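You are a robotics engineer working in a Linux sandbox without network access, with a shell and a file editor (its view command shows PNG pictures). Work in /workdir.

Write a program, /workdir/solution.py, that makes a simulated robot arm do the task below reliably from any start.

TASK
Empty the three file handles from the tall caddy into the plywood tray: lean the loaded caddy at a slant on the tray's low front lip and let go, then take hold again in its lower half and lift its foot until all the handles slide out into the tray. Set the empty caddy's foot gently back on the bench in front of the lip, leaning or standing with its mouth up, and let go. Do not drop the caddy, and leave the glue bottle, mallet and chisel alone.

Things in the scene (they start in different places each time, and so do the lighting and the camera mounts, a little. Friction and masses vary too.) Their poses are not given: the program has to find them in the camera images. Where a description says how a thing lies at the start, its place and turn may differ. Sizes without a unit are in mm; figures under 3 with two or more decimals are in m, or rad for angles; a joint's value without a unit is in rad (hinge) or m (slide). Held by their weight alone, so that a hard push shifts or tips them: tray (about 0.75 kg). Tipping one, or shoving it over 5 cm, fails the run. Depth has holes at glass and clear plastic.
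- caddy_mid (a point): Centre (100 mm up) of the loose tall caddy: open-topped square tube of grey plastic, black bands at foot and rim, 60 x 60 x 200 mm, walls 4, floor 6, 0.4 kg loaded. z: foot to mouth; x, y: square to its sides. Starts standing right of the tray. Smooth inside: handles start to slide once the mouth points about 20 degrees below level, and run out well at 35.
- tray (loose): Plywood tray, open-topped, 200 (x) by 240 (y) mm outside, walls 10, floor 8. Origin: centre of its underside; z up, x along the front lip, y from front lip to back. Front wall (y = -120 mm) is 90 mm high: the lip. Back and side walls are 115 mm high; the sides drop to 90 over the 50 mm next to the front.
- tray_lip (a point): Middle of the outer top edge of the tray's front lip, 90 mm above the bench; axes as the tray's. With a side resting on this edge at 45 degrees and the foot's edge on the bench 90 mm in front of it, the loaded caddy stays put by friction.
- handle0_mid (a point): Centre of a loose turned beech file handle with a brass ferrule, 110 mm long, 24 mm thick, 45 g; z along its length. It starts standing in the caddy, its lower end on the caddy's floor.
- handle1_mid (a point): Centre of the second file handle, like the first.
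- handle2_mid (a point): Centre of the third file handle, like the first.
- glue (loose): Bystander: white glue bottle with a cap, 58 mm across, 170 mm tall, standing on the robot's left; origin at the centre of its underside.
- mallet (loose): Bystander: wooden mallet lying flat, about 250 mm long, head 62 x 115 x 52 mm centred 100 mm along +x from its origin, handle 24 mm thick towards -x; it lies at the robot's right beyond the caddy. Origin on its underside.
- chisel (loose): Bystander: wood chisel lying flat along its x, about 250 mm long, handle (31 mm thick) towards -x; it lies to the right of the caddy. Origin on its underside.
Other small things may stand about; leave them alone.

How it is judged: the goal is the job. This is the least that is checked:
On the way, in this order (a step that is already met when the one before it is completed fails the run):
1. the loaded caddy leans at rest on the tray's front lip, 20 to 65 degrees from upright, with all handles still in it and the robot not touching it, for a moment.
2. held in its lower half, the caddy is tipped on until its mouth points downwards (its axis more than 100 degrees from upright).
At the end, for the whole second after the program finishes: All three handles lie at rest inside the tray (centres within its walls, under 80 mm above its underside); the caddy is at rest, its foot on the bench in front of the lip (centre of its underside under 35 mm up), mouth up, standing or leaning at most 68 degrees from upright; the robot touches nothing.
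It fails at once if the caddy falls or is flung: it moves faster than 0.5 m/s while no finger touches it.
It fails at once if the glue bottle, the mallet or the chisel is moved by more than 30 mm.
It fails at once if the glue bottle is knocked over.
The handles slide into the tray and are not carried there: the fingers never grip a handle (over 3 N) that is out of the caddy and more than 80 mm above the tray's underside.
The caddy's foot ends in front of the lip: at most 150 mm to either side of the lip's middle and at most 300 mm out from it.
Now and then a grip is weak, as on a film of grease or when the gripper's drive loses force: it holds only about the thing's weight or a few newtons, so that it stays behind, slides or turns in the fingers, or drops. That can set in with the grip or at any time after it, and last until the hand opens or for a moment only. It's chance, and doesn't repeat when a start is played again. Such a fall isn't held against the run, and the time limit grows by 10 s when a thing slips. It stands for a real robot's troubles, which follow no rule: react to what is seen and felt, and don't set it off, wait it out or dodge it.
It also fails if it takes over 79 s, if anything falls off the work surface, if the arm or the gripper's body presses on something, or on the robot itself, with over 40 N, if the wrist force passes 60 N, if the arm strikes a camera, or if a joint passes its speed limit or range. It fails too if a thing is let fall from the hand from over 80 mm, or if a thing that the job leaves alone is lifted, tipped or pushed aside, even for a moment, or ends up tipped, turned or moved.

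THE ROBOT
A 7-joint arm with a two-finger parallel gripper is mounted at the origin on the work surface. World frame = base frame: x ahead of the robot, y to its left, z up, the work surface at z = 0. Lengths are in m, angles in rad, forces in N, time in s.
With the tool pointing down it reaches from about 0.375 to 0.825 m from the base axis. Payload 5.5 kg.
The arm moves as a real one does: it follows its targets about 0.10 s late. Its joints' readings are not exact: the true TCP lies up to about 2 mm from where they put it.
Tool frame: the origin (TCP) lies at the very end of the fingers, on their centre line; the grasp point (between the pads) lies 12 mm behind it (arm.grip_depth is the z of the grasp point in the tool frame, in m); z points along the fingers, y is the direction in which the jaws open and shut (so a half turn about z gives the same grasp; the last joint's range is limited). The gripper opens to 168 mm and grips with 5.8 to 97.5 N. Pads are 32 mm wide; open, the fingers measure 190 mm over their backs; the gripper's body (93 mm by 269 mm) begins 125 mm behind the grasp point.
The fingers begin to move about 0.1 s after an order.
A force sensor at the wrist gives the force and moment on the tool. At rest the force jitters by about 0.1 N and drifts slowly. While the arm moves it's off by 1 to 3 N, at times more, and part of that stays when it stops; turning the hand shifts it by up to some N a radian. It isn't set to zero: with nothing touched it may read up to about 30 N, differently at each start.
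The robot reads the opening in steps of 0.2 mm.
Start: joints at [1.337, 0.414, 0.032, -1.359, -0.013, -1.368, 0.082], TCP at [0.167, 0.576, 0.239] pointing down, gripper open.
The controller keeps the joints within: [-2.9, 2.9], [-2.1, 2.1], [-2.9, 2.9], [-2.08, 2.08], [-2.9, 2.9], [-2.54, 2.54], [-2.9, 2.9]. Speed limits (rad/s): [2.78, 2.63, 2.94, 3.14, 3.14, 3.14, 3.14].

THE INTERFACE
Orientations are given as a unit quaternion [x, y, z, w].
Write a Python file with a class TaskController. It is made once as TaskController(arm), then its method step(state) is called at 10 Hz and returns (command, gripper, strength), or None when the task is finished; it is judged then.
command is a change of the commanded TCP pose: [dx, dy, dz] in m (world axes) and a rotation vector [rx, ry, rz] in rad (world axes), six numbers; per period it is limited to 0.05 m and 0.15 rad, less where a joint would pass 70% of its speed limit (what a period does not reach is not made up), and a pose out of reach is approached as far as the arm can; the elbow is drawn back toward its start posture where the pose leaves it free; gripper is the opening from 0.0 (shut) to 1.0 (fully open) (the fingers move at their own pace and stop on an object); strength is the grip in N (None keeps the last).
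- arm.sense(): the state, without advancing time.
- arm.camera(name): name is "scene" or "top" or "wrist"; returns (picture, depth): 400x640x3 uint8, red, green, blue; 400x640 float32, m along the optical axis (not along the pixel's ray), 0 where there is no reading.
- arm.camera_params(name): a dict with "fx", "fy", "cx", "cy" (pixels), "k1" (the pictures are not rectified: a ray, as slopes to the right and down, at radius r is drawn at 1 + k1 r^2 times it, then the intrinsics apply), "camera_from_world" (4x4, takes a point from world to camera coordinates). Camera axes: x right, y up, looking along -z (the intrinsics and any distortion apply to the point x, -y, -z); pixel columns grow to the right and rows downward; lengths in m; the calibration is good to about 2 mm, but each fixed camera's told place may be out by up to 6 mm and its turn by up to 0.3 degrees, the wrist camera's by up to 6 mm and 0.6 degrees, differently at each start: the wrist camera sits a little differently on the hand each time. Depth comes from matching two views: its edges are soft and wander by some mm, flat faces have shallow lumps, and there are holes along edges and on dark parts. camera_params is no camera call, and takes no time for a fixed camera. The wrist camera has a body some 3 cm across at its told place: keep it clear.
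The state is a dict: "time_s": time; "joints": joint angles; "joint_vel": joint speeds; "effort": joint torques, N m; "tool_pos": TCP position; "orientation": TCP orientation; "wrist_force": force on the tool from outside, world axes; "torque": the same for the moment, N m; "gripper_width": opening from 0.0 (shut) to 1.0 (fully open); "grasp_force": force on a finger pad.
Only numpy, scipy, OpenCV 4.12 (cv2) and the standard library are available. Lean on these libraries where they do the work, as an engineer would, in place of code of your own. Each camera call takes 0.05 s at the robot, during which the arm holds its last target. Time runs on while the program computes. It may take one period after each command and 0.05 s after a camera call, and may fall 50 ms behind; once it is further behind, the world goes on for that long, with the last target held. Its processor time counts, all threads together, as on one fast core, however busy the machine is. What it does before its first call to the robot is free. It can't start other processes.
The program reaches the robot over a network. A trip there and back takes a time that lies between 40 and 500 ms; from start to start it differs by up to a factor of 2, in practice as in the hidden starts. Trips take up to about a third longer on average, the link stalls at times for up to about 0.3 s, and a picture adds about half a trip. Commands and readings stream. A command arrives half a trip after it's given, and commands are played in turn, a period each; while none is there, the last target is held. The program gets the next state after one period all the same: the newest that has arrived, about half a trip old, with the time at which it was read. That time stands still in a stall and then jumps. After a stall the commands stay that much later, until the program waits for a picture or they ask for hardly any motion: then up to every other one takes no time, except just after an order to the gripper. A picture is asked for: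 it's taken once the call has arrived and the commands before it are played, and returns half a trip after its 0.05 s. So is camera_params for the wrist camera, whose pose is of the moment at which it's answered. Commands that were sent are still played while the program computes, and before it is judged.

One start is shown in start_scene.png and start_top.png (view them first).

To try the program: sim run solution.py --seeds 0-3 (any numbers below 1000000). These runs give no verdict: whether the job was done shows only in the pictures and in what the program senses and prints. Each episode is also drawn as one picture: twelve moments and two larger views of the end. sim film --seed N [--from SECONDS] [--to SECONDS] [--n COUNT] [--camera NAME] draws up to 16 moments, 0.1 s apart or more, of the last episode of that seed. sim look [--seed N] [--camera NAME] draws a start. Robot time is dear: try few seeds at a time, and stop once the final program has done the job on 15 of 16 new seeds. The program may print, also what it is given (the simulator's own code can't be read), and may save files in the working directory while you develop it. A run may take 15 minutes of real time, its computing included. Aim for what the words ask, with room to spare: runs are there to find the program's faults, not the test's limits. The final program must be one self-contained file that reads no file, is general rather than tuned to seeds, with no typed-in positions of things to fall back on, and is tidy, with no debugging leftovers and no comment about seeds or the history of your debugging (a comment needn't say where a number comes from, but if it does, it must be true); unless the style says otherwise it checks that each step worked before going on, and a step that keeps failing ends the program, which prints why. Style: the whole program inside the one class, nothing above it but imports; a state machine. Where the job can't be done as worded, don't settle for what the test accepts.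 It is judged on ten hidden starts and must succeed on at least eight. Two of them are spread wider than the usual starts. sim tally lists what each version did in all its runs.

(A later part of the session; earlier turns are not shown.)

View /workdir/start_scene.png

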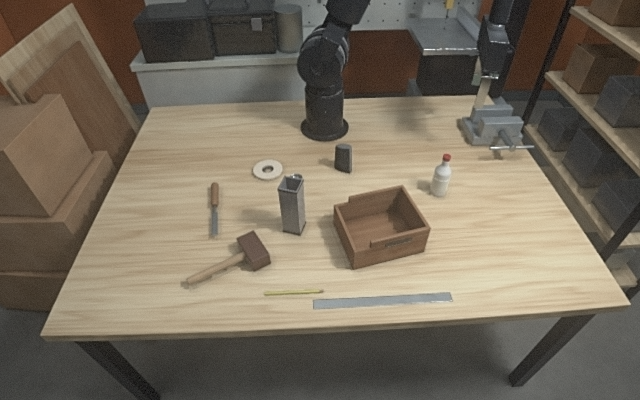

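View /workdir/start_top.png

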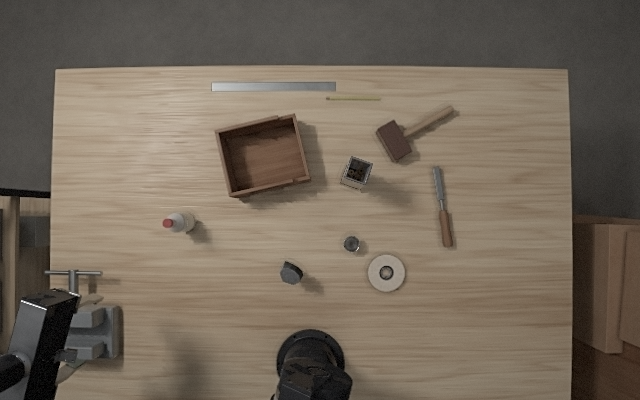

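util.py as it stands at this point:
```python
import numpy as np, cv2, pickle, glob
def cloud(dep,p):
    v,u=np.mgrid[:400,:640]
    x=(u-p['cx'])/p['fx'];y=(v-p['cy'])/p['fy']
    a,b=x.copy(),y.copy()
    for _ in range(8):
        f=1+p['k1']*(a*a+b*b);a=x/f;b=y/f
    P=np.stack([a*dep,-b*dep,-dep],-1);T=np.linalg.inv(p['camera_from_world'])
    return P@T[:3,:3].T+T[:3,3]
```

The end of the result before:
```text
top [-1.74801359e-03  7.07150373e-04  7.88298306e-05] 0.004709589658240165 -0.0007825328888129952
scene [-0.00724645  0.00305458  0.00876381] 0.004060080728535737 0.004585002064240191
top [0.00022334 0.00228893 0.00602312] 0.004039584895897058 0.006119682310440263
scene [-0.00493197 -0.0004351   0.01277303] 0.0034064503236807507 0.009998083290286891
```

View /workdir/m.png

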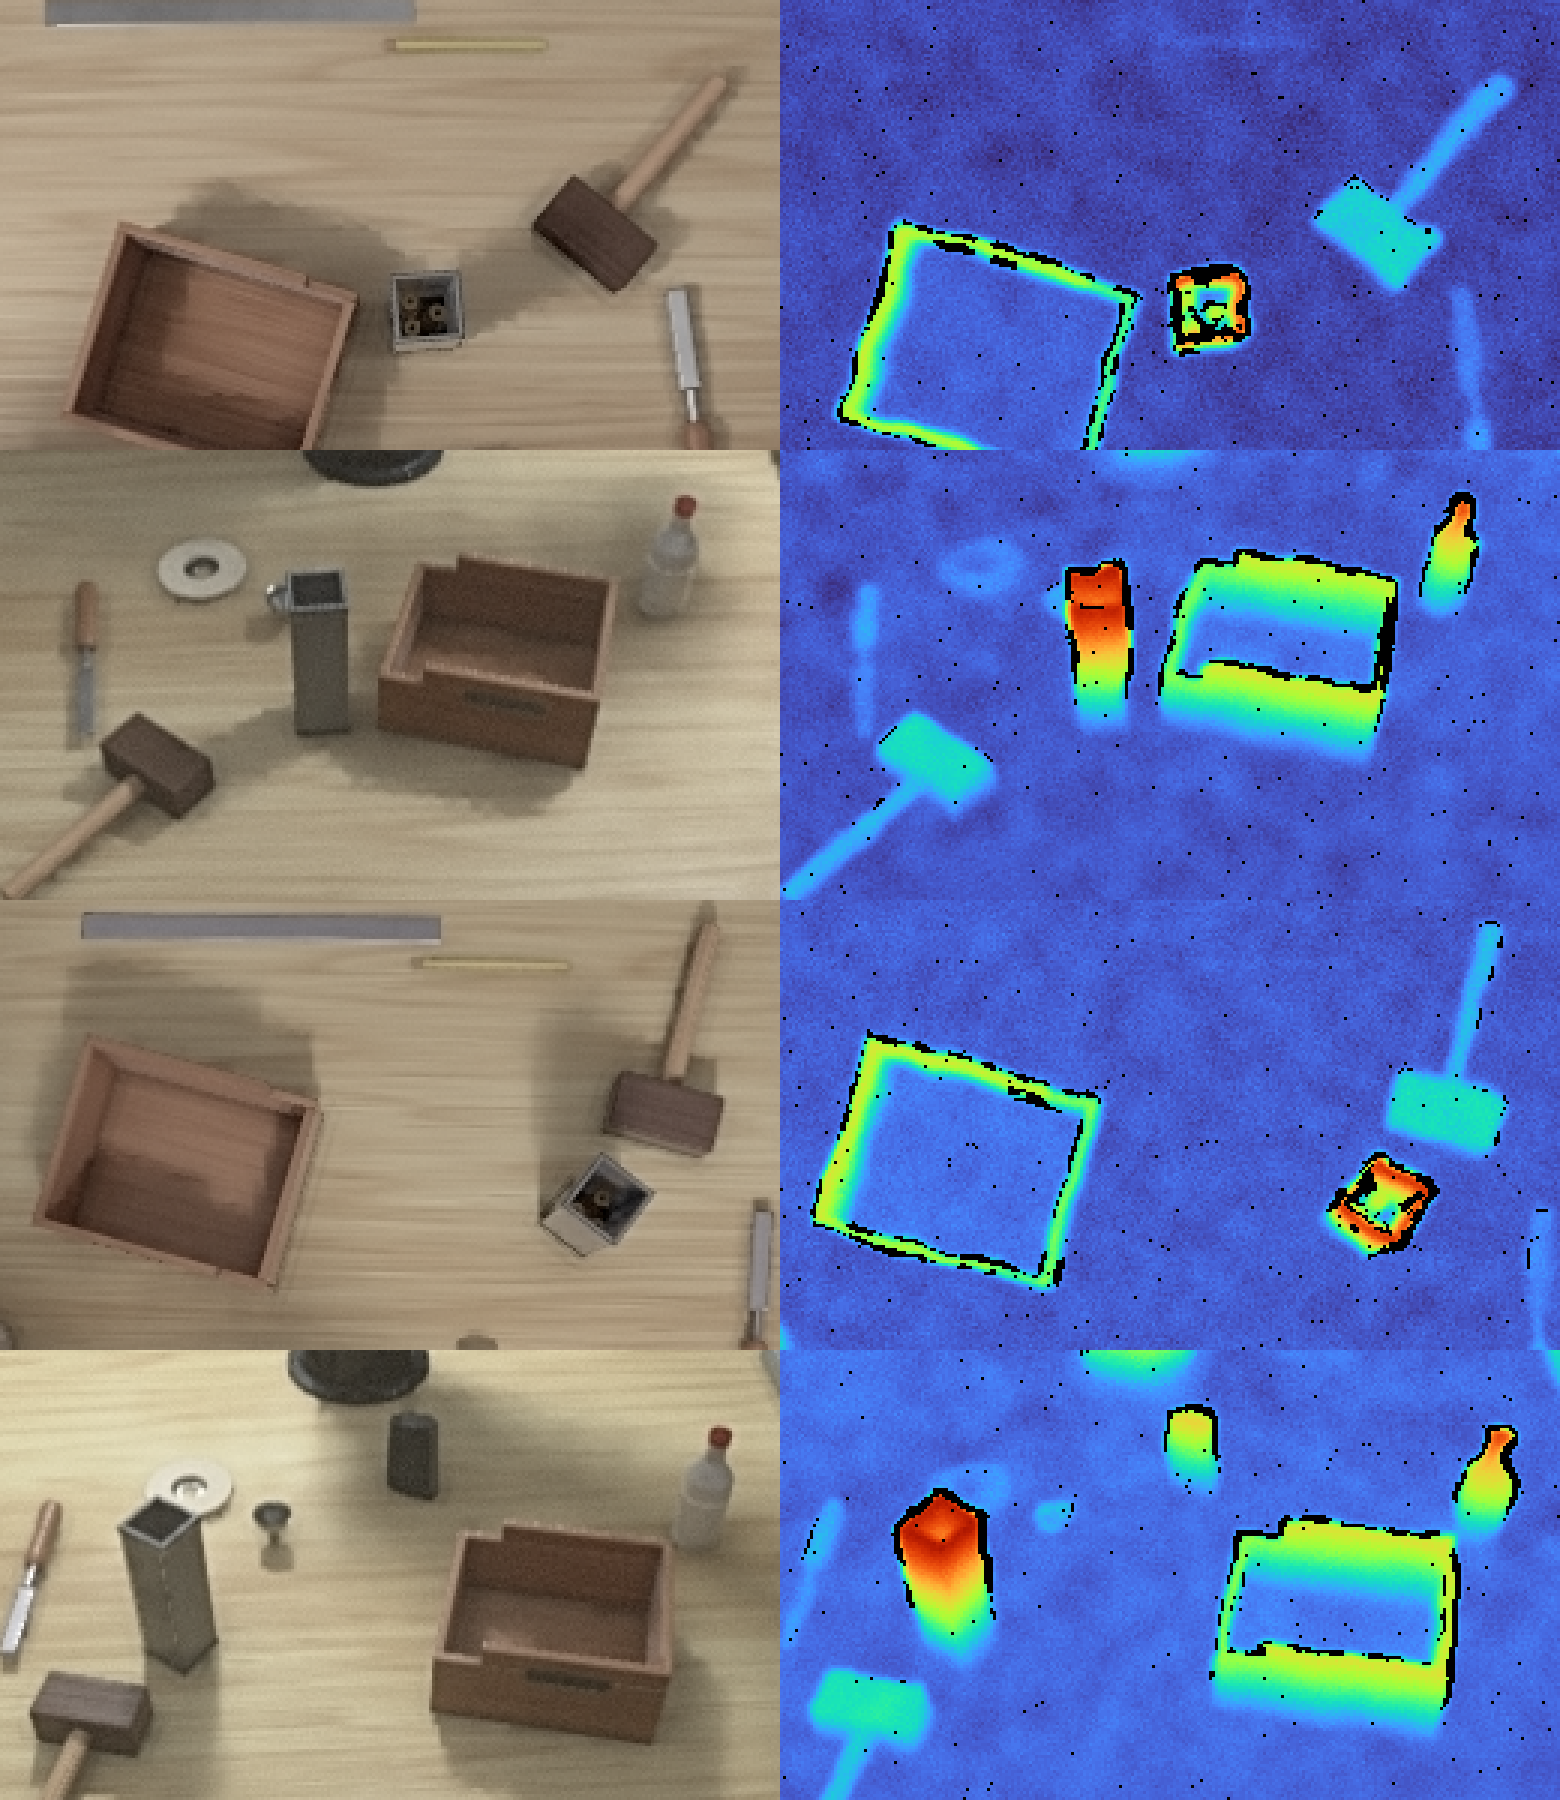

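```bash
cd /workdir; cat > t.py <<'E'
from util import *
from scipy.spatial.transform import Rotation as R
rows=[]
for f in sorted(glob.glob('data/start_*')):
    d=pickle.load(open(f,'rb'));st=d['st']
    im,dep,p=d['wrist'];P=cloud(dep,p)
    m=(dep>0)&(abs(P[...,2])<.015)
    A=np.c_[P[m][:,:2]-st['tool_pos'][:2],np.ones(m.sum())];w=np.linalg.lstsq(A,P[m][:,2],rcond=None)[0];print(f,w.round(4),(A@w-P[m][:,2]).std().round(4))
    Q=(P-st['tool_pos'])@R.from_quat(st['orientation']).as_matrix()
    pl=np.zeros((400,800,3),np.uint8)
    for sg in (-1,1):
        k=(dep>0)&(abs(Q[...,0])<.04)&(Q[...,2]<.02)&(Q[...,2]>-.14)&(Q[...,1]*sg>.05)
        q=Q[k]
        for a in q:
            cv2.circle(pl,(int(300+a[1]*2000),int(330+a[2]*2000)),0,(255,255,255));cv2.circle(pl,(int(680+a[0]*2000),int(330+a[2]*2000)),0,(0,255,255) if sg>0 else (255,0,255))
        s=q[(q[:,2]>-.06)&(q[:,2]<-.02)]
        print('  ',sg,len(s),'x',np.percentile(s[:,0],[5,50,90]).round(4),'y',np.percentile(s[:,1]*sg,[10,50,95]).round(4),'z',np.percentile(q[:,2],99).round(4))
    rows.append(np.hstack([cv2.resize(im[170:330,80:520,::-1],None,fx=2.5,fy=2.5),pl]))
cv2.imwrite('m.png',np.vstack(rows[:3]))
E
python3 t.py
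```

View /workdir/m.png

```text
data/start_0c4e6d80.pkl [-0.0078 -0.0011  0.0026] 0.0015
   -1 1380 x [-0.0142  0.002   0.0137] y [0.0854 0.0873 0.0971] z -0.0066
   1 1076 x [-0.0145  0.0029  0.0137] y [0.082  0.0842 0.0923] z -0.0048
data/start_5ff842d0.pkl [-0.0105  0.0012  0.005 ] 0.0017
   -1 1343 x [-0.0176 -0.001   0.0105] y [0.0834 0.0849 0.0933] z -0.009
   1 1076 x [-0.0166  0.0001  0.0108] y [0.0829 0.0851 0.0932] z -0.0048
data/start_7dcd80d0.pkl [-0.0054 -0.0026 -0.0026] 0.0017
   -1 1458 x [-0.0134  0.0025  0.0143] y [0.0851 0.0879 0.0945] z -0.0024
   1 1141 x [-0.0123  0.0048  0.0155] y [0.0819 0.0852 0.0915] z 0.001
data/start_8808b1a0.pkl [-0.002   0.     -0.0004] 0.0016
   -1 1417 x [-0.0092  0.0068  0.0187] y [0.0838 0.0864 0.0926] z -0.0008
   1 1148 x [-0.0102  0.0065  0.0176] y [0.0833 0.0866 0.0947] z -0.0013
data/start_b3205bb0.pkl [ 0.0016 -0.0007 -0.0006] 0.0014
   -1 1416 x [-0.018  -0.0017  0.0097] y [0.0844 0.0868 0.0951] z -0.0031
   1 1117 x [-0.0195 -0.0019  0.0095] y [0.0836 0.0862 0.0945] z -0.0024
data/start_bc72f800.pkl [-0.0053 -0.002   0.0037] 0.0016
   -1 1413 x [-0.0162  0.0003  0.0114] y [0.0888 0.0907 0.0977] z -0.0069
   1 1055 x [-0.0169  0.0016  0.012 ] y [0.0776 0.0802 0.0888] z -0.0056
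```

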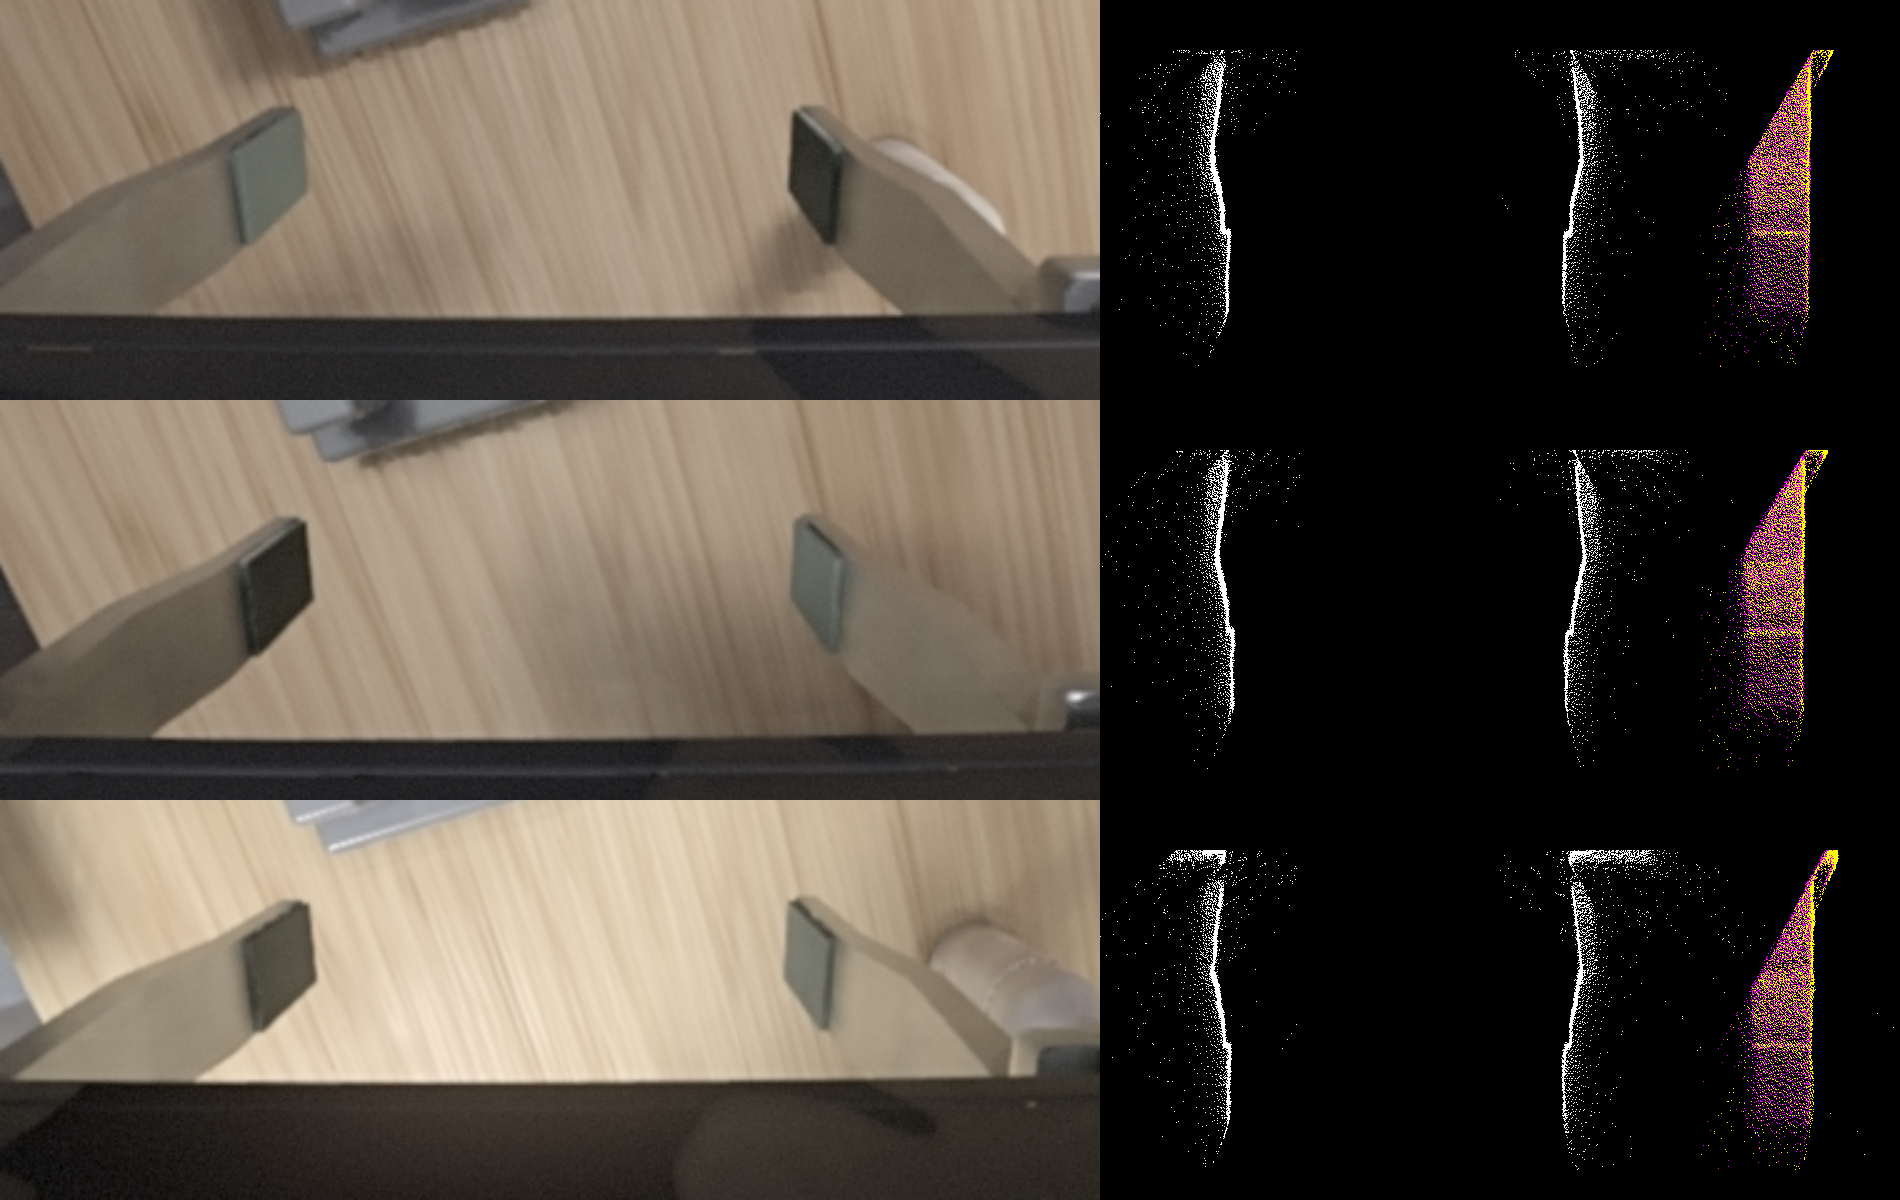

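```bash
cd /workdir; cat > solution.py <<'E'
from types import SimpleNamespace

import cv2
import numpy as np
from scipy import ndimage
from scipy.optimize import least_squares
from scipy.spatial import cKDTree
from scipy.spatial.transform import Rotation, Slerp


class TaskController:
    """Leans a caddy on a tray's lip, regrips it low, pours it out and sets it back.

    A state machine: each state is a generator that yields one command a period and
    returns the next state.

        survey -> locate -> pick -> carry -> lean -> seat -> release -> locate
               -> regrip -> pour -> tip_back -> seat -> release -> verify

    A slip or a collision leads to `recover`, a caddy that is missing to `search`.

    Poses are 4x4 matrices. The tray frame lies on the bench under the middle of the
    lip, y into the tray. The caddy frame lies in the middle of the foot, z to the mouth,
    x along the jaws. Tilts and pitches are in degrees from upright, toward the tray.
    """

    class Trouble(Exception):
        """A step went wrong, and may be tried again."""

    class Failure(Exception):
        """The job cannot be finished."""

    PERIOD = 0.1
    STROKE = 0.168
    FINGER_EDGE = 0.015         # from a finger's centre line to its flank
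    JAWS_CLEAR = 0.105          # opening with which the fingers pass the caddy
    FIRM, LIGHT = 60.0, 25.0    # grips for moving the caddy and for setting it down
    BUMP = 25.0                 # change of wrist force that stops a move
    MAX_TWIST = 2.6             # hand's heading from the arm's, within the last joint's range
    MAX_TROUBLES = 6

    HALF, BORE, LENGTH = 0.030, 0.026, 0.200    # the caddy
    LIP_HEIGHT, WALL = 0.090, 0.010
    HIGH_GRIP, LOW_GRIP = 0.150, 0.068          # grasp points, from the foot
    LEAN_TILT, POUR_TILT = 45.0, 130.0
    FOOT_OUT = 0.090            # from the lip to the edge of the leaning foot
    LIP_AT, LIP_AT_DRAWN = 0.131, 0.175         # where the lip is along the caddy while it pours
    HOVER = 0.005               # gap kept over the bench and the lip

    ANY_MOTION = (0, 1, 2, 3, 4, 5)             # what a fit may change: x, y, z, turns about them
    ON_BENCH = (0, 1, 5)
    IN_JAWS = (1, 2, 3)

    MAP_CORNER, MAP_CELLS, CELL = np.array([0.2, -0.6]), (150, 220), 0.005

    def __init__(self, arm):
        cv2.setNumThreads(1)
        self.arm = arm
        h, b = self.HALF, self.BORE
        self.caddy_faces = self.open_box([-h, -h, 0], [h, h, self.LENGTH], h - b, 0.006)
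        self.tray_faces = self.tray_model()
        self.rays = {}
        self.reading = None
        self.hand = None            # commanded TCP pose
        self.opening, self.strength = self.STROKE, self.FIRM
        self.mount = None           # wrist camera in the tool frame
        self.tray = self.caddy = None
        self.hold = None            # caddy in the tool frame, while it is held
        self.clutter = None         # points on the things to be left alone
        self.lane = 0.0             # where along the lip the caddy goes
        self.poured = False
        self.troubles = 0
        self.machine = self.run()

    def step(self, state):
        self.reading = state
        command = next(self.machine, None)
        if command is None:
            return None
        return command, self.opening / self.STROKE, self.strength

    def run(self):
        self.hand = self.sensed_hand()
        state = self.survey
        while state is not None:
            try:
                state = yield from state()
            except self.Trouble as trouble:
                print(f"{state.__name__}: {trouble}")
                self.troubles += 1
                if self.troubles > self.MAX_TROUBLES:
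                    print("Giving up: steps keep failing.")
                    return
                state = self.recover
            except self.Failure as failure:
                print(f"Giving up in {state.__name__}: {failure}")
                return

    # ------------------------------------------------------------------ states

    def survey(self):
        """Find the tray, the caddy and the clutter, then measure the tray from close by."""
        self.calibrate_wrist()
        views = [self.look("top"), self.look("scene")]
        self.tray = self.find_tray(views)
        caddy = self.find_standing_caddy(views)
        points = self.raised_points(views, 0.016)
        self.clutter = points[~self.near(points, self.tray, self.tray_faces, 0.02)
                              & ~self.near(points, caddy, self.caddy_faces, 0.02)]
        self.opening = self.JAWS_CLEAR
        yield from self.travel(self.tray @ self.shift(0, 0.08, 0.26) @ self.pitched(0))
        view = self.look("wrist")
        self.tray = self.fit(self.tray_faces, self.tray, [view], self.ON_BENCH)
        if self.support(self.tray_faces, self.tray, [view]) < 0.3:
            raise self.Failure("the wrist camera does not confirm the tray")
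        self.lane = self.clearest_lane()
        self.caddy = caddy
        return self.locate

    def locate(self):
        """Measure the free caddy from close by, and go on from the way it rests."""
        self.caddy = self.squared(self.caddy)
        if self.stands(self.caddy):
            viewpoint = self.caddy @ self.shift(0, 0.025, 0.25) @ self.pitched(0)
        else:
            viewpoint = self.low_grasp() @ self.shift(0, 0, -0.10)
        yield from self.travel(viewpoint)
        self.measure_scene(self.look("wrist"))
        if self.stands(self.caddy):
            return self.pick
        return self.regrip if self.leans(self.caddy) else self.retrieve

    def pick(self):
        """Take the standing caddy from above."""
        grasp = self.grasp(self.HIGH_GRIP, 0)
        yield from self.move([grasp @ self.shift(0, 0, -0.08), grasp], 0.15)
        yield from self.grip()
        return self.carry

    def carry(self):
        """Bring the caddy upright, and no higher than need be, to the front of the lip."""
        start, goal = self.caddy, self.on_foot(0, self.HOVER)
        route, height = self.lowest_route(start, goal)
        up = self.shift(0, 0, height)
        yield from self.move_caddy([up @ start], 0.08)
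        yield from self.move_caddy([up @ pose for pose in route], 0.12, 0.9)
        return self.lean

    def lean(self):
        """Tip the caddy about its foot's edge until it is just short of the lip."""
        for first, last in ((0, 18), (18, 32), (32, self.LEAN_TILT - 1)):
            tilts = np.linspace(first, last, 5)[1:]
            yield from self.move_caddy([self.on_foot(t, self.HOVER) for t in tilts], 0.10, 0.6)
        return self.seat

    def seat(self):
        """Lower the caddy until the wrist feels that it is borne."""
        self.strength = self.LIGHT
        yield from self.settle()
        free = self.reading["wrist_force"][2]
        for _ in range(36):
            yield self.command(self.shift(0, 0, -0.0005) @ self.hand)
            if self.reading["wrist_force"][2] - free > 4.0:
                break
        else:
            raise self.Trouble("nothing was felt under the caddy")
        yield self.command(self.shift(0, 0, 0.001) @ self.hand)
        yield from self.settle()
        self.measure_hold()
        if not (self.stands(self.caddy) or self.leans(self.caddy)):
            raise self.Trouble("the caddy would not stay where it is")
        return self.release

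    def release(self):
        """Let go of the seated caddy."""
        yield from self.let_go()
        return self.verify if self.poured and self.leans(self.caddy) else self.locate

    def regrip(self):
        """Take the leaning caddy in its lower half."""
        self.lane = np.clip(self.local(self.centre(self.caddy), self.tray)[0], -0.03, 0.03)
        grasp = self.low_grasp()
        yield from self.move([grasp @ self.shift(0, 0, -0.06), grasp], 0.15)
        yield from self.grip()
        return self.pour

    def pour(self):
        """Lift the foot so that the caddy turns over the lip, then draw it off the handles."""
        for first, last, rate in ((self.LEAN_TILT, 62, 0.5), (62, 98, 0.7),
                                  (98, self.POUR_TILT, 0.5)):
            tilts = np.linspace(first, last, 6)[1:]
            self.poured = self.poured or last == self.POUR_TILT
            yield from self.move_caddy([self.over_lip(t, self.LIP_AT) for t in tilts], 0.10, rate)
        yield from self.pause(0.5)
        yield from self.move_caddy([self.over_lip(self.POUR_TILT + 4, self.LIP_AT_DRAWN)], 0.06)
        yield from self.pause(0.3)
        return self.tip_back

    def tip_back(self):
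        """Turn the caddy back over the lip until its foot is just above the bench."""
        tilt = self.tilt(self.caddy)
        lip = (self.tray @ [self.lane, self.WALL / 2, self.LIP_HEIGHT, 1])[:3]
        along = np.clip(self.local(lip, self.caddy)[2], 0.10, self.LIP_AT_DRAWN)
        if tilt > 95:
            tilts = np.linspace(tilt, 88, 7)[1:]
            yield from self.move_caddy([self.over_lip(t, along) for t in tilts], 0.12, 0.8)
            tilt = 88
        stages = np.linspace([tilt, along], [50, self.LIP_AT - 0.002], 7)[1:] if tilt > 52 else []
        path = [self.over_lip(t, min(s, 0.084 / np.cos(np.radians(min(t, 80))))) for t, s in stages]
        yield from self.move_caddy(path + [self.on_foot(self.LEAN_TILT, self.HOVER)], 0.10, 0.7)
        return self.seat

    def verify(self):
        """Look down the caddy's bore and into the tray."""
        viewpoint = self.tray @ self.pitched(20)
        eye = (self.caddy @ [0, 0, self.LENGTH + 0.36, 1])[:3]
        viewpoint[:3, 3] = eye - viewpoint[:3, :3] @ self.mount[:3, 3]
        yield from self.travel(viewpoint)
        view = self.look("wrist")
        self.measure_scene(view)
        if not self.leans(self.caddy):
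            return self.locate
        if self.bore_is_blocked(view):
            self.poured = False
            raise self.Trouble("a handle is still in the caddy")
        seen = self.handles_in_tray(view)
        if seen < 2.3:
            raise self.Failure(f"the caddy is empty, but the tray shows only {seen:.1f} handles")
        print(f"Done: the empty caddy leans on the lip; the tray shows {seen:.1f} handles' worth.")
        return None

    def recover(self):
        """Put the caddy down for a fresh grip if it is still held, else go and look for it."""
        yield from self.settle()
        if self.caddy is None:
            return self.survey
        if self.hold is None:
            yield from self.let_go()
            return self.search
        self.measure_hold()
        if self.tilt(self.caddy) > 28:
            return self.tip_back
        yield from self.move_caddy([self.righted(self.caddy)], 0.08, 0.5)
        return self.seat

    def search(self):
        """Move the hand out of the fixed cameras' view and find the caddy, however it lies."""
        yield from self.travel(self.tray @ self.shift(0, 0.28, 0.32) @ self.pitched(0))
        views = [self.look("top"), self.look("scene")]
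        self.caddy = self.find_stray_caddy(views)
        return self.locate

    def retrieve(self):
        """Pick up a caddy that has fallen or lies across the lip, and bring it back to lean."""
        grasp = self.low_grasp()
        yield from self.travel(grasp @ self.shift(0, 0, -0.08))
        yield from self.move([grasp], 0.10)
        yield from self.grip()
        start = self.caddy
        up = self.shift(0, 0, 0.125 - self.lowest(start))
        goal = self.shift(0, 0, 0.10) @ self.on_foot(60, self.HOVER)
        yield from self.move_caddy([self.shift(0, 0, 0.02) @ start], 0.08)
        yield from self.move_caddy([up @ start, goal], 0.15, 0.9)
        yield from self.move_caddy([self.on_foot(self.LEAN_TILT, 0.05),
                                    self.on_foot(self.LEAN_TILT, self.HOVER)], 0.10)
        return self.seat

    # ---------------------------------------------------------------- planning

    def grasp(self, along, pitch):
        """Hand pose that grips `along` from the foot, pitched relative to the caddy's axis."""
        return (self.caddy @ self.shift(0, 0, along) @ self.pitched(pitch)
                @ self.shift(0, 0, -self.arm.grip_depth))

    def low_grasp(self):
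        return self.grasp(self.LOW_GRIP, -85) @ self.shift(0, 0, 0.008)

    def on_foot(self, tilt, gap):
        """Caddy pose with the edge of its foot in front of the lip, `gap` above the bench."""
        return (self.tray @ self.shift(self.lane, -self.FOOT_OUT, gap) @ self.turn("x", -tilt)
                @ self.shift(0, -self.HALF, 0))

    def over_lip(self, tilt, along):
        """Caddy pose whose lower side passes just over the lip, `along` from the foot."""
        gap = self.HOVER + self.WALL / 2 * abs(np.cos(np.radians(tilt)))
        return (self.tray @ self.shift(self.lane, self.WALL / 2, self.LIP_HEIGHT)
                @ self.turn("x", -tilt) @ self.shift(0, -self.HALF - gap, -along))

    def clearest_lane(self):
        """The place along the lip, nearest its middle, that leaves room beside the clutter."""
        points = self.local(self.clutter, self.tray)[:, :2]

        def merit(lane):
            outside = np.maximum(abs(points - [lane, -0.085]) - [0.04, 0.075], 0)
            return np.linalg.norm(outside, axis=1).min(initial=0.035) - 0.2 * abs(lane)

        return max(np.linspace(-0.03, 0.03, 7), key=merit)

    def lowest_route(self, start, goal):
        """Upright poses from start to goal, and the lift that clears all that is on the way."""
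        rim = np.mgrid[-0.1:0.101:0.005, 0:0.241:0.005, 0.115:0.116].reshape(3, -1).T
        things = np.vstack([self.clutter, self.local(rim, np.linalg.inv(self.tray))])
        goal = self.shift(0, 0, -goal[2, 3]) @ goal
        options = []
        for dx, dy in ((0, 0), (0, -1), (1, 0), (-1, 0), (0, 1), (1, 1), (-1, 1), (2, 0), (-2, 0)):
            aside = self.shift(*self.tray[:3, :2] @ [0.04 * dx, 0.04 * dy])
            via = aside @ self.blend([start, goal], [0, 1], [0.5])[0]
            height = 0.0
            for share, pose in enumerate(self.blend([start, via, goal], [0, 8, 16], range(17))):
                margin = min(0.008 + 0.003 * share, 0.018)
                under = abs(self.local(things, pose)[:, :2]).max(axis=1) < self.HALF + margin
                height = things[under, 2].max(initial=height)
            options.append(([via, goal], height + 0.016))
            if height == 0:
                break
        return min(options, key=lambda option: option[1])

    def squared(self, caddy):
        """Of the square caddy's four equivalent frames, the one that suits the jaws."""
        frames = [caddy @ self.turn("z", 90 * quarter) for quarter in range(4)]
        if self.tilt(caddy) > 10:
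            return min(frames, key=lambda frame: frame[2, 1])
        frames = [f for f in frames if 0 < self.twist(f @ self.pitched(0)) < self.MAX_TWIST]
        return max(frames, key=lambda frame: frame[:3, 0] @ self.tray[:3, 0])

    def righted(self, caddy):
        """The caddy upright, just above the bench and clear of the tray."""
        foot = self.local(caddy[:3, 3], self.tray)
        place = self.tray @ [foot[0], min(foot[1], -0.055), self.HOVER, 1]
        heading = np.degrees(np.arctan2(caddy[1, 0], caddy[0, 0]))
        return self.shift(*place[:3]) @ self.turn("z", heading)

    def stands(self, caddy):
        return self.tilt(caddy) < 6 and self.lowest(caddy) < 0.008

    def leans(self, caddy):
        """Whether the foot is on the bench and the lower side on the lip."""
        pose = np.linalg.inv(self.tray) @ caddy
        if not 25 < self.tilt(pose) < 60 or pose[1, 2] < 2 * abs(pose[0, 2]):
            return False
        edge = (pose @ [0, self.HALF, 0, 1])[:3]
        x, y, _ = edge + pose[:3, 2] * (self.LIP_HEIGHT - edge[2]) / pose[2, 2]
        return abs(x) < 0.07 and abs(y) < 0.015 and self.lowest(caddy) < 0.008

    # ------------------------------------------------------------------ motion

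    def sensed_hand(self):
        return self.pose(self.reading["tool_pos"], Rotation.from_quat(self.reading["orientation"]))

    def command(self, target):
        change = self.difference(self.hand, target)
        self.hand = target
        return change

    def pause(self, seconds):
        for _ in range(round(seconds / self.PERIOD)):
            yield np.zeros(6)

    def wait_for(self, condition, seconds):
        for _ in range(round(seconds / self.PERIOD)):
            if condition():
                return True
            yield np.zeros(6)
        return False

    def settle(self):
        """Wait until the arm rests at its target; if it cannot, make its pose the target."""
        def arrived():
            distance, angle = self.apart(self.sensed_hand(), self.hand)
            return distance < 0.003 and angle < 0.01 and abs(self.reading["joint_vel"]).max() < 0.02

        if (yield from self.wait_for(arrived, 1.5)):
            return True
        self.hand = self.sensed_hand()
        return False

    def move(self, waypoints, speed, rate=1.0):
        """Pass smoothly through the waypoints; back off if the hand runs into something."""
        poses = [self.hand] + list(waypoints)
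        spans = np.array([self.apart(a, b) for a, b in zip(poses, poses[1:])]) / [speed, rate]
        times = np.r_[0, np.cumsum(spans.max(axis=1) + 1e-6)]
        paces = np.convolve(np.ones(int(times[-1] / self.PERIOD) + 1), [1, 2, 2, 1])
        path = self.blend(poses, times / times[-1], np.cumsum(paces) / paces.sum())
        free = self.reading["wrist_force"]
        for index, pose in enumerate(path):
            if np.linalg.norm(self.reading["wrist_force"] - free) > self.BUMP:
                for earlier in ([poses[0]] + path[:index])[::-2][:5]:
                    yield self.command(earlier)
                raise self.Trouble("the hand ran into something")
            yield self.command(pose)

    def travel(self, goal):
        """Bring the empty hand to rest at the goal, passing over the things on the bench."""
        path = [goal]
        if np.hypot(*self.difference(self.hand, goal)[:2]) > 0.03 or goal[2, 3] > 0.2:
            path = self.blend([self.hand, goal], [0, 1], [0.1, 0.5, 0.9, 1])
            for pose in path[:-1]:
                pose[2, 3] = max(pose[2, 3], 0.24 if self.caddy is None else
                                 max(self.centre(self.caddy)[2] * 2 + 0.03, 0.15))
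        for _ in range(2):
            yield from self.move(path, 0.35, 1.1)
            if (yield from self.settle()):
                return
            path = [goal]
        raise self.Trouble("the arm does not reach its goal")

    def move_caddy(self, waypoints, speed, rate=1.0):
        """Move the held caddy through the waypoints, and see that it has come along."""
        yield from self.move([pose @ np.linalg.inv(self.hold) for pose in waypoints], speed, rate)
        middle = self.shift(0, 0, self.LENGTH / 2)
        before = self.hold @ middle
        self.measure_hold()
        distance, angle = self.apart(before, self.hold @ middle)
        if distance > 0.007 or angle > np.radians(4):
            raise self.Trouble(f"the caddy slipped by {distance * 1000:.0f} mm and "
                               f"{np.degrees(angle):.0f} degrees")

    def grip(self):
        if not (yield from self.settle()):
            raise self.Trouble("the hand does not reach the caddy")
        self.opening, self.strength = 0.0, self.LIGHT
        if not (yield from self.wait_for(
                lambda: self.jaws_on_caddy() and self.reading["grasp_force"] > 1, 2.5)):
            raise self.Trouble("the jaws did not close on the caddy")
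        self.strength = self.FIRM
        yield from self.pause(0.3)
        seen = np.linalg.inv(self.hand @ self.pitched(0)) @ self.caddy
        tilt = np.degrees(np.arctan2(seen[1, 2], seen[2, 2]))
        self.hold = self.pitched(0) @ self.shift(0, *seen[1:3, 3]) @ self.turn("x", -tilt)
        self.measure_hold()

    def jaws_on_caddy(self):
        return abs(self.reading["gripper_width"] * self.STROKE - 2 * self.HALF) < 0.005

    def let_go(self):
        self.opening, self.hold = self.JAWS_CLEAR, None
        if not (yield from self.wait_for(
                lambda: self.reading["gripper_width"] * self.STROKE > self.JAWS_CLEAR - 0.015, 3)):
            raise self.Trouble("the jaws do not open")

    # -------------------------------------------------------------- perception

    def look(self, name):
        """A depth picture as world points, without the smeared ones along depth edges."""
        depth = self.arm.camera(name)[1]
        if name not in self.rays:
            self.rays[name] = self.optics(self.arm.camera_params(name))
        lens = self.rays[name]
        if name == "wrist":
            if self.mount is None:
                self.mount = np.linalg.inv(self.hand) @ lens.pose
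            camera = (self.sensed_hand() if self.hold is None else self.hand) @ self.mount
        else:
            camera = lens.pose
        depth = cv2.medianBlur(depth, 3)
        jump = cv2.morphologyEx(depth, cv2.MORPH_GRADIENT, np.ones((3, 3), np.uint8))
        sound = (depth > 0.11) & (jump < 0.035 * depth)
        points = self.local(lens.rays[sound] * depth[sound, None], np.linalg.inv(camera))
        if name != "wrist":
            points = points[self.cells(points)[1]]
            slope_x, slope_y, offset = self.bench_plane(points)
            level = np.eye(4)
            level[2] = [-slope_x, -slope_y, 1, -offset]
            points[:, 2] -= points[:, :2] @ [slope_x, slope_y] + offset
            camera = level @ camera
        return SimpleNamespace(points=points, depth=depth, camera=camera, lens=lens,
                               noise=0.0015 if name == "wrist" else 0.004)

    @staticmethod
    def optics(params):
        matrix = np.array([[params["fx"], 0, params["cx"]], [0, params["fy"], params["cy"]],
                           [0, 0, 1]])
        distortion = np.array([params["k1"], 0, 0, 0])
        pixels = np.dstack(np.meshgrid(np.arange(640.0), np.arange(400.0))).reshape(-1, 1, 2)
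        slopes = cv2.undistortPoints(pixels, matrix, distortion).reshape(400, 640, 2)
        return SimpleNamespace(matrix=matrix, distortion=distortion,
                               rays=np.dstack([slopes, np.ones((400, 640))]) * [1, -1, -1],
                               pose=np.linalg.inv(params["camera_from_world"]))

    @staticmethod
    def bench_plane(points):
        """(a, b, c) of the bench as seen: z = a x + b y + c."""
        points = points[::15]
        design = np.c_[points[:, :2], np.ones(len(points))]
        plane = np.zeros(3)
        for band in (0.025, 0.010, 0.006):
            on = abs(design @ plane - points[:, 2]) < band
            plane = np.linalg.lstsq(design[on], points[on, 2], rcond=None)[0]
        return plane

    def calibrate_wrist(self):
        """Correct the wrist camera's mount by the bench and the open fingers that it sees."""
        if self.mount is not None:
            return
        view = self.look("wrist")
        a, b, c = self.bench_plane(view.points)
        x, y = self.hand[:2, 3]
        level = (self.pose([x, y, 0], Rotation.from_rotvec([-b, a, 0]))
                 @ self.shift(-x, -y, -(a * x + b * y + c)))
        tool = np.linalg.inv(level) @ self.hand
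        points = self.local(view.points, tool)
        errors = []
        for side in (-1, 1):
            middle = [0, side * self.STROKE / 2, -0.035]
            finger = points[(abs(points - middle) < [0.04, 0.025, 0.015]).all(axis=1)]
            if len(finger) < 50:
                return
            errors.append([np.percentile(finger[:, 0], 92) - self.FINGER_EDGE,
                           side * np.percentile(side * finger[:, 1], 25), 0])
        self.mount = self.shift(*-np.mean(errors, axis=0)) @ np.linalg.inv(tool) @ view.camera

    def cells(self, points):
        """The map cell under each point, and whether it is on the map."""
        index = np.floor((points[:, :2] - self.MAP_CORNER) / self.CELL).astype(int)
        return index, ((index >= 0) & (index < self.MAP_CELLS)).all(axis=1)

    def footprint(self, points):
        grid = np.zeros(self.MAP_CELLS, np.float32)
        grid[tuple(self.cells(points)[0].T)] = 1
        return grid

    def clusters(self, points):
        labels, count = ndimage.label(ndimage.binary_dilation(self.footprint(points), iterations=2))
        label = labels[tuple(self.cells(points)[0].T)]
        groups = [points[label == number + 1] for number in range(count)]
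        return sorted((g for g in groups if len(g) > 60), key=len, reverse=True)

    @staticmethod
    def raised_points(views, low, high=0.23):
        """The points between two heights, without lone ones."""
        points = np.vstack([view.points for view in views])
        points = points[(points[:, 2] > low) & (points[:, 2] < high)]
        return points[cKDTree(points).query(points, [5])[0][:, 0] < 0.01]

    def find_tray(self, views):
        """Match the outline of the walls to the map, then fit the tray either way round."""
        walls = cv2.blur(self.footprint(self.raised_points(views, 0.06, 0.13)), (3, 3))
        matches = []
        for heading in range(0, 180, 5):
            outline = np.zeros((71, 71), np.float32)
            corners = cv2.boxPoints(((35, 35), (0.23 / self.CELL, 0.19 / self.CELL), -heading))
            cv2.polylines(outline, [np.rint(corners).astype(np.int32)], True, 1)
            _, match, _, cell = cv2.minMaxLoc(cv2.filter2D(walls, -1, outline / outline.sum(),
                                                           borderType=cv2.BORDER_CONSTANT))
            matches.append((match, heading, cell[::-1]))
        _, heading, cell = max(matches)
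        middle = self.shift(*self.MAP_CORNER + (np.array(cell) + 0.5) * self.CELL, 0)
        guesses = [middle @ self.turn("z", heading + flip) @ self.shift(0, -0.12, 0)
                   for flip in (0, 180)]
        return self.best_fit("tray", self.tray_faces, guesses, views, self.ON_BENCH)

    def find_standing_caddy(self, views):
        guesses = [self.shift(*cv2.minEnclosingCircle(np.float32(group[:, :2]))[0], 0)
                   @ self.turn("z", heading)
                   for group in self.clusters(self.raised_points(views, 0.135))
                   if np.percentile(group[:, 2], 95) > 0.172 for heading in (0, 30, 60)]
        return self.best_fit("caddy", self.caddy_faces, guesses, views, self.ON_BENCH)

    def find_stray_caddy(self, views):
        """Fit the caddy, in any attitude, to what is neither tray nor known clutter."""
        points = self.raised_points(views, 0.025)
        tray = self.fit(self.tray_faces, self.tray, views, self.ON_BENCH)
        points = points[self.distances(self.local(points, tray), self.tray_faces) > 0.012]
        points = points[cKDTree(self.clutter).query(points)[0] > 0.012]
        guesses = []
        for group in self.clusters(points)[:1]:
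            middle = group.mean(axis=0)
            axis = np.linalg.eigh(np.cov(group.T))[1][:, 2]
            for x, y, z in (axis, -axis):
                frame = (self.shift(*middle - [0.008, 0, 0.015])
                         @ self.turn("z", np.degrees(np.arctan2(-x, y)))
                         @ self.turn("x", -np.degrees(np.arccos(z)))
                         @ self.shift(0, 0, -self.LENGTH / 2))
                if z > -0.9:
                    guesses += [frame, frame @ self.turn("z", 45)]
        return self.best_fit("caddy", self.caddy_faces, guesses, views, self.ANY_MOTION)

    def measure_scene(self, view):
        """Bring the poses of the tray and the free caddy up to date from a wrist picture."""
        tray = self.fit(self.tray_faces, self.tray, [view], self.ON_BENCH)
        if self.support(self.tray_faces, tray, [view]) > 0.3 and not self.stands(self.caddy):
            self.tray = tray
        if self.stands(self.caddy):
            heading = np.degrees(np.arctan2(self.caddy[1, 0], self.caddy[0, 0]))
            guess = self.shift(*self.centre(self.caddy)[:2], 0) @ self.turn("z", heading)
            caddy = self.best_fit("caddy", self.caddy_faces, [guess], [view], self.ON_BENCH)
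        else:
            caddy = self.best_fit("caddy", self.caddy_faces, [self.caddy], [view], self.ANY_MOTION)
            caddy = self.slid_to_mouth(caddy, view)
        self.caddy = self.squared(caddy)

    def measure_hold(self):
        """See how the caddy sits in the jaws, in which it can only slide and turn."""
        if self.jaws_on_caddy():
            view = self.look("wrist")
            pads = self.hand @ self.shift(0, 0, self.arm.grip_depth)
            expected = np.linalg.inv(pads) @ self.hand @ self.hold
            fits = []
            for swing in (0, 15, -15, 35, -35):
                guess = pads @ self.turn("y", swing) @ expected
                caddy = self.fit(self.caddy_faces, guess, [view], self.IN_JAWS)
                caddy = self.slid_to_mouth(caddy, view)
                fits.append((self.support(self.caddy_faces, caddy, [view]), caddy))
                if fits[0][0] > 0.3 and self.apart(guess, caddy)[0] < 0.01 and swing == 0:
                    break
            support, caddy = max(fits, key=lambda entry: entry[0])
            if support > 0.15:
                self.caddy, self.hold = caddy, np.linalg.inv(self.hand) @ caddy
                return
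        self.hold = None
        raise self.Trouble("the caddy is not in the hand")

    def slid_to_mouth(self, caddy, view):
        """The caddy slid along its axis so that it ends where its walls are seen to end."""
        points = self.local(view.points, caddy)
        along = np.sort(points[(abs(points[:, 0]) < 0.02)
                               & (abs(abs(points[:, 1]) - 0.028) < 0.005)
                               & (abs(points[:, 2] - self.LENGTH) < 0.08), 2])
        if len(along) < 100:
            return caddy
        wall = max(np.split(along, np.flatnonzero(np.diff(along) > 0.012) + 1), key=len)
        return caddy @ self.shift(0, 0, np.percentile(wall, 99.5) - self.LENGTH)

    def bore_is_blocked(self, view):
        points = self.local(view.points, self.caddy)
        return (abs(points - [0, 0, 0.14]) < [0.018, 0.018, 0.08]).all(axis=1).sum() > 40

    def handles_in_tray(self, view):
        """The bulk on the tray's floor, in handles."""
        points = self.local(view.points, self.tray)
        points = points[(abs(points - [0, 0.12, 0.05]) < [0.086, 0.106, 0.034]).all(axis=1)]
        heights = np.zeros((70, 80))
        np.maximum.at(heights, tuple(((points[:, :2] + [0.1, 0]) / 0.003).astype(int).T),
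                      points[:, 2] - 0.008)
        return heights.sum() * 0.003 ** 2 / (0.110 * np.pi * 0.012 ** 2)

    # ----------------------------------------------------------- model fitting

    @staticmethod
    def face(low, high, axis, at, sign):
        """A rectangle square to an axis: its two corners and its outward normal."""
        face = np.array([low, high, np.zeros(3)], float)
        face[:, axis] = at, at, sign
        return face

    def open_box(self, low, high, wall, floor):
        """The faces of an open-topped box."""
        inner_low, inner_high = np.add(low, [wall, wall, floor]), np.subtract(high, [wall, wall, 0])
        faces = [self.face(low, high, 2, 0, -1), self.face(inner_low, inner_high, 2, floor, 1)]
        for axis in (0, 1):
            for sign, outer, inner in ((-1, low, inner_low), (1, high, inner_high)):
                rim = self.face(low, high, 2, high[2], 1)
                rim[:2, axis] = sorted([outer[axis], inner[axis]])
                faces += [self.face(low, high, axis, outer[axis], sign),
                          self.face(inner_low, inner_high, axis, inner[axis], -sign), rim]
        return np.array(faces)

    def tray_model(self):
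        """The front part of a box as high as the lip, joined to the rest of a higher one."""
        step = 0.05
        front, back = (self.open_box([-0.1, 0, 0], [0.1, 0.24, height], self.WALL, 0.008)
                       for height in (self.LIP_HEIGHT, 0.115))
        front, back = front[front[:, 0, 1] < step], back[back[:, 1, 1] > step]
        front[:, 1, 1] = np.minimum(front[:, 1, 1], step)
        back[:, 0, 1] = np.maximum(back[:, 0, 1], step)
        return np.vstack([front, back])

    def facing(self, faces, pose, view):
        eye = self.local(view.camera[:3, 3], pose)
        return faces[((eye - faces[:, 0]) * faces[:, 2]).sum(axis=1) > 0]

    @staticmethod
    def distances(points, faces):
        offsets = points[:, None] - np.clip(points[:, None], faces[:, 0], faces[:, 1])
        return np.sqrt(np.einsum("ijk,ijk->ij", offsets, offsets).min(axis=1))

    def near(self, points, pose, faces, margin):
        points = self.local(points, pose)
        return ((points > faces[:, 0].min(axis=0) - margin)
                & (points < faces[:, 1].max(axis=0) + margin)).all(axis=1)

    def fit(self, faces, pose, views, freedoms):
        """Move a model so that the faces it turns to the cameras meet the points around it."""
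        middle = self.shift(*faces[:, :2].mean(axis=(0, 1)))
        back = np.linalg.inv(middle)

        def moved(values):
            motion = np.zeros(6)
            motion[list(freedoms)] = values
            return middle @ self.pose(motion[:3], Rotation.from_rotvec(motion[3:] * 10)) @ back

        def residuals(values, data):
            motion = moved(values)
            return np.concatenate([self.distances(self.local(points, motion), seen) / noise
                                   for points, seen, noise in data] + [values / 0.02])

        clouds = [view.points[view.points[:, 2] > 0.014] for view in views]
        clouds = [cloud[::1 + len(cloud) // 20000] for cloud in clouds]
        for margin in (0.02, 0.006):
            data = []
            for view, cloud in zip(views, clouds):
                points = cloud[self.near(cloud, pose, faces, margin)]
                data.append((self.local(points[::1 + len(points) // 600], pose),
                             self.facing(faces, pose, view), view.noise))
            pose = pose @ moved(least_squares(residuals, np.zeros(len(freedoms)), args=(data,),
                                              loss="cauchy", x_scale=0.01, ftol=1e-3,
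                                              max_nfev=20).x)
        return pose

    def support(self, faces, pose, views):
        """Share of a model's surface that the pictures confirm, less what they see through."""
        grid = np.random.default_rng(0).random((60, 3))
        confirmed = total = 0.0
        for view in views:
            low, high, normal = self.facing(faces, pose, view).transpose(1, 0, 2)
            spots = low[:, None] + grid * (high - low)[:, None]
            sight = self.local(view.camera[:3, 3], pose) - spots
            weight = ((high - low + abs(normal)).prod(axis=1)[:, None]
                      * (sight * normal[:, None]).sum(axis=2) / np.linalg.norm(sight, axis=2)).ravel()
            spots = cv2.perspectiveTransform(spots.reshape(1, -1, 3),
                                             np.linalg.inv(view.camera) @ pose)[0] * [1, -1, -1]
            pixels = cv2.projectPoints(spots, np.zeros(3), np.zeros(3), view.lens.matrix,
                                       view.lens.distortion)[0]
            depth = cv2.remap(view.depth, np.float32(pixels), None, cv2.INTER_NEAREST).ravel()
            beyond = (depth - spots[:, 2]) / view.noise
            confirmed += weight[abs(beyond) < 4].sum() - weight[beyond > 8].sum()
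            total += weight.sum()
        return confirmed / total

    def best_fit(self, name, faces, guesses, views, freedoms):
        poses = [self.fit(faces, guess, views, freedoms) for guess in guesses]
        supports = [self.support(faces, pose, views) for pose in poses]
        if max(supports, default=0) < 0.2:
            raise self.Trouble(f"the {name} is not to be seen")
        return poses[np.argmax(supports)]

    # ---------------------------------------------------------------- geometry

    @staticmethod
    def pose(position, rotation):
        pose = np.eye(4)
        pose[:3, :3], pose[:3, 3] = rotation.as_matrix(), position
        return pose

    def shift(self, x, y, z):
        return self.pose([x, y, z], Rotation.identity())

    def turn(self, axis, degrees):
        return self.pose(np.zeros(3), Rotation.from_euler(axis, degrees, degrees=True))

    def pitched(self, degrees):
        """The hand pointing down, jaws along x and camera toward y, then leant toward y."""
        return self.turn("x", 180 - degrees) @ self.turn("z", -90)

    @staticmethod
    def local(points, pose):
        return (points - pose[:3, 3]) @ pose[:3, :3]

    @staticmethod
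    def difference(start, end):
        rotation = Rotation.from_matrix(end[:3, :3] @ start[:3, :3].T)
        return np.r_[end[:3, 3] - start[:3, 3], rotation.as_rotvec()]

    def apart(self, start, end):
        """Distance and angle between two poses."""
        return np.linalg.norm(self.difference(start, end).reshape(2, 3), axis=1)

    def blend(self, poses, times, samples):
        poses, samples = np.array(poses), np.clip(samples, times[0], times[-1])
        rotations = Slerp(times, Rotation.from_matrix(poses[:, :3, :3]))(samples)
        positions = np.transpose([np.interp(samples, times, row) for row in poses[:, :3, 3].T])
        return [self.pose(*pair) for pair in zip(positions, rotations)]

    @staticmethod
    def twist(hand):
        """Heading of the hand's camera side, from the direction in which the arm reaches."""
        return np.angle(1j * complex(*hand[:2, 1]) / complex(*hand[:2, 3]))

    @staticmethod
    def tilt(caddy):
        return np.degrees(np.arccos(np.clip(caddy[2, 2], -1, 1)))

    def centre(self, caddy):
        return caddy[:3, 3] + caddy[:3, 2] * self.LENGTH / 2

    def lowest(self, caddy):
        return self.centre(caddy)[2] - abs(caddy[2, :3]) @ [self.HALF, self.HALF, self.LENGTH / 2]
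E
cat > dbg.py <<'E'

import pickle, time
Base = TaskController
class TaskController(Base):
    FAULT = None
    def __init__(s, arm):
        s.log=[]; s.views=[]; s.name=''; s.tag=None; s.t0=0; s.count={}
        for n in 'survey locate pick carry lean seat release regrip pour tip_back verify recover search retrieve'.split():
            setattr(s,n,s.wrap(n,getattr(s,n)))
        super().__init__(arm)
    def wrap(s,n,f):
        def g():
            s.name=n; s.t0=s.reading['time_s']; s.count[n]=s.count.get(n,0)+1; print('%.1f %s'%(s.t0,n)); return (yield from f())
        g.__name__=n; return g
    def look(s,n):
        v=super().look(n); s.v=v
        if n=='top' and not s.tag: s.tag='%08x'%(abs(hash(np.linalg.inv(v.lens.pose)[0][3].round(9)))%2**32); print('tag',s.tag)
        s.views.append(dict(n=n,state=s.name,t=s.reading['time_s'],depth=v.depth,camera=v.camera,K=v.lens.matrix,D=v.lens.distortion,hand=s.hand,hold=s.hold,caddy=s.caddy,tray=s.tray,clutter=s.clutter)); s.c0=time.process_time(); return v
    def show(s,w):
        dt=time.process_time()-s.c0
        c=np.linalg.inv(s.tray)@s.caddy
        txt='    %s foot %s tilt %.1f yaw %.1f low %.1f sup %.2f cpu %.2f'%(w,(c[:3,3]*1e3).round(1),s.tilt(c),np.degrees(np.arctan2(c[1,0],c[0,0])),s.lowest(c)*1e3,s.support(s.caddy_faces,s.caddy,[s.v]),dt)
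        if s.hold is not None:
            h=np.linalg.inv(s.hold); txt+=' tcp %s pitch %.1f'%((h[1:3,3]*1e3).round(1),np.degrees(np.arctan2(-h[1,2],-h[2,2])))
        else: txt+=' tray %s %.1f sup %.2f lane %.3f'%((s.tray[:2,3]*1e3).round(1),np.degrees(np.arctan2(s.tray[1,0],s.tray[0,0])),s.support(s.tray_faces,s.tray,[s.v]),s.lane)
        print(txt)
    def measure_hold(s): r=super().measure_hold(); s.show('hold'); return r
    def measure_scene(s,v): r=super().measure_scene(v); s.show('scene'); return r
    def lowest_route(s,a,b):
        r=super().lowest_route(a,b); print('    lift',round(r[1],3)); return r
    def step(s,st):
        r=super().step(st)
        s.log.append((s.name,st,s.hand))
        if r is not None and s.FAULT: r=s.FAULT(r,st)
        if r is None or (st['time_s']>77 and len(s.log)%20==0): pickle.dump((s.log,s.views),open(f'/workdir/data/run_{s.tag}.pkl','wb'))
        return r
E
cat > off.py <<'E'
import pickle,glob,time,numpy as np
from solution import TaskController as T
for f in sorted(glob.glob('data/start_*')):
    d=pickle.load(open(f,'rb'))
    class A:
        grip_depth=-.0115
        def camera(s,n): return d[n][:2]
        def camera_params(s,n): return d[n][2]
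    c=T(A());c.reading=d['st'];c.hand=c.sensed_hand();t=time.process_time()
    c.calibrate_wrist();V=[c.look('top'),c.look('scene')];t1=time.process_time()
    tr=c.find_tray(V);t2=time.process_time();ca=c.find_standing_caddy(V)
    y=lambda p:round(np.degrees(np.arctan2(p[1,0],p[0,0])),1)
    print(c.mount[:3,3].round(4),tr[:2,3].round(3),y(tr),round(c.support(c.tray_faces,tr,V),2),round(c.support(c.tray_faces,tr@c.shift(0,.24,0)@c.turn('z',180),V),2),ca[:2,3].round(3),y(ca),round(c.support(c.caddy_faces,ca,V),2),np.round([t1-t,t2-t1,time.process_time()-t2],2))
E
OPENBLAS_NUM_THREADS=1 python3 off.py
```

```text
[ 0.079   0.0171 -0.2373] [0.591 0.019] 2.9 0.71 0.66 [ 0.511 -0.168] -28.6 0.46 [0.15 0.1  0.04]
[ 0.0822  0.0148 -0.2347] [0.462 0.016] -17.0 0.63 0.57 [ 0.533 -0.082] -0.9 0.36 [0.13 0.11 0.1 ]
[ 0.0776  0.0175 -0.2427] [0.569 0.071] -14.4 0.7 0.65 [ 0.555 -0.235] -37.6 0.44 [0.13 0.1  0.05]
[ 0.0751  0.0166 -0.2402] [0.582 0.096] -7.3 0.69 0.61 [ 0.482 -0.209] 35.8 0.42 [0.12 0.1  0.04]
[ 0.0837  0.0176 -0.2402] [0.58  0.023] -14.1 0.69 0.61 [ 0.54  -0.101] 40.9 0.41 [0.13 0.1  0.05]
[ 0.0808  0.0214 -0.2359] [0.592 0.121] 15.6 0.68 0.59 [ 0.482 -0.223] 14.9 0.25 [0.12 0.1  0.04]
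```

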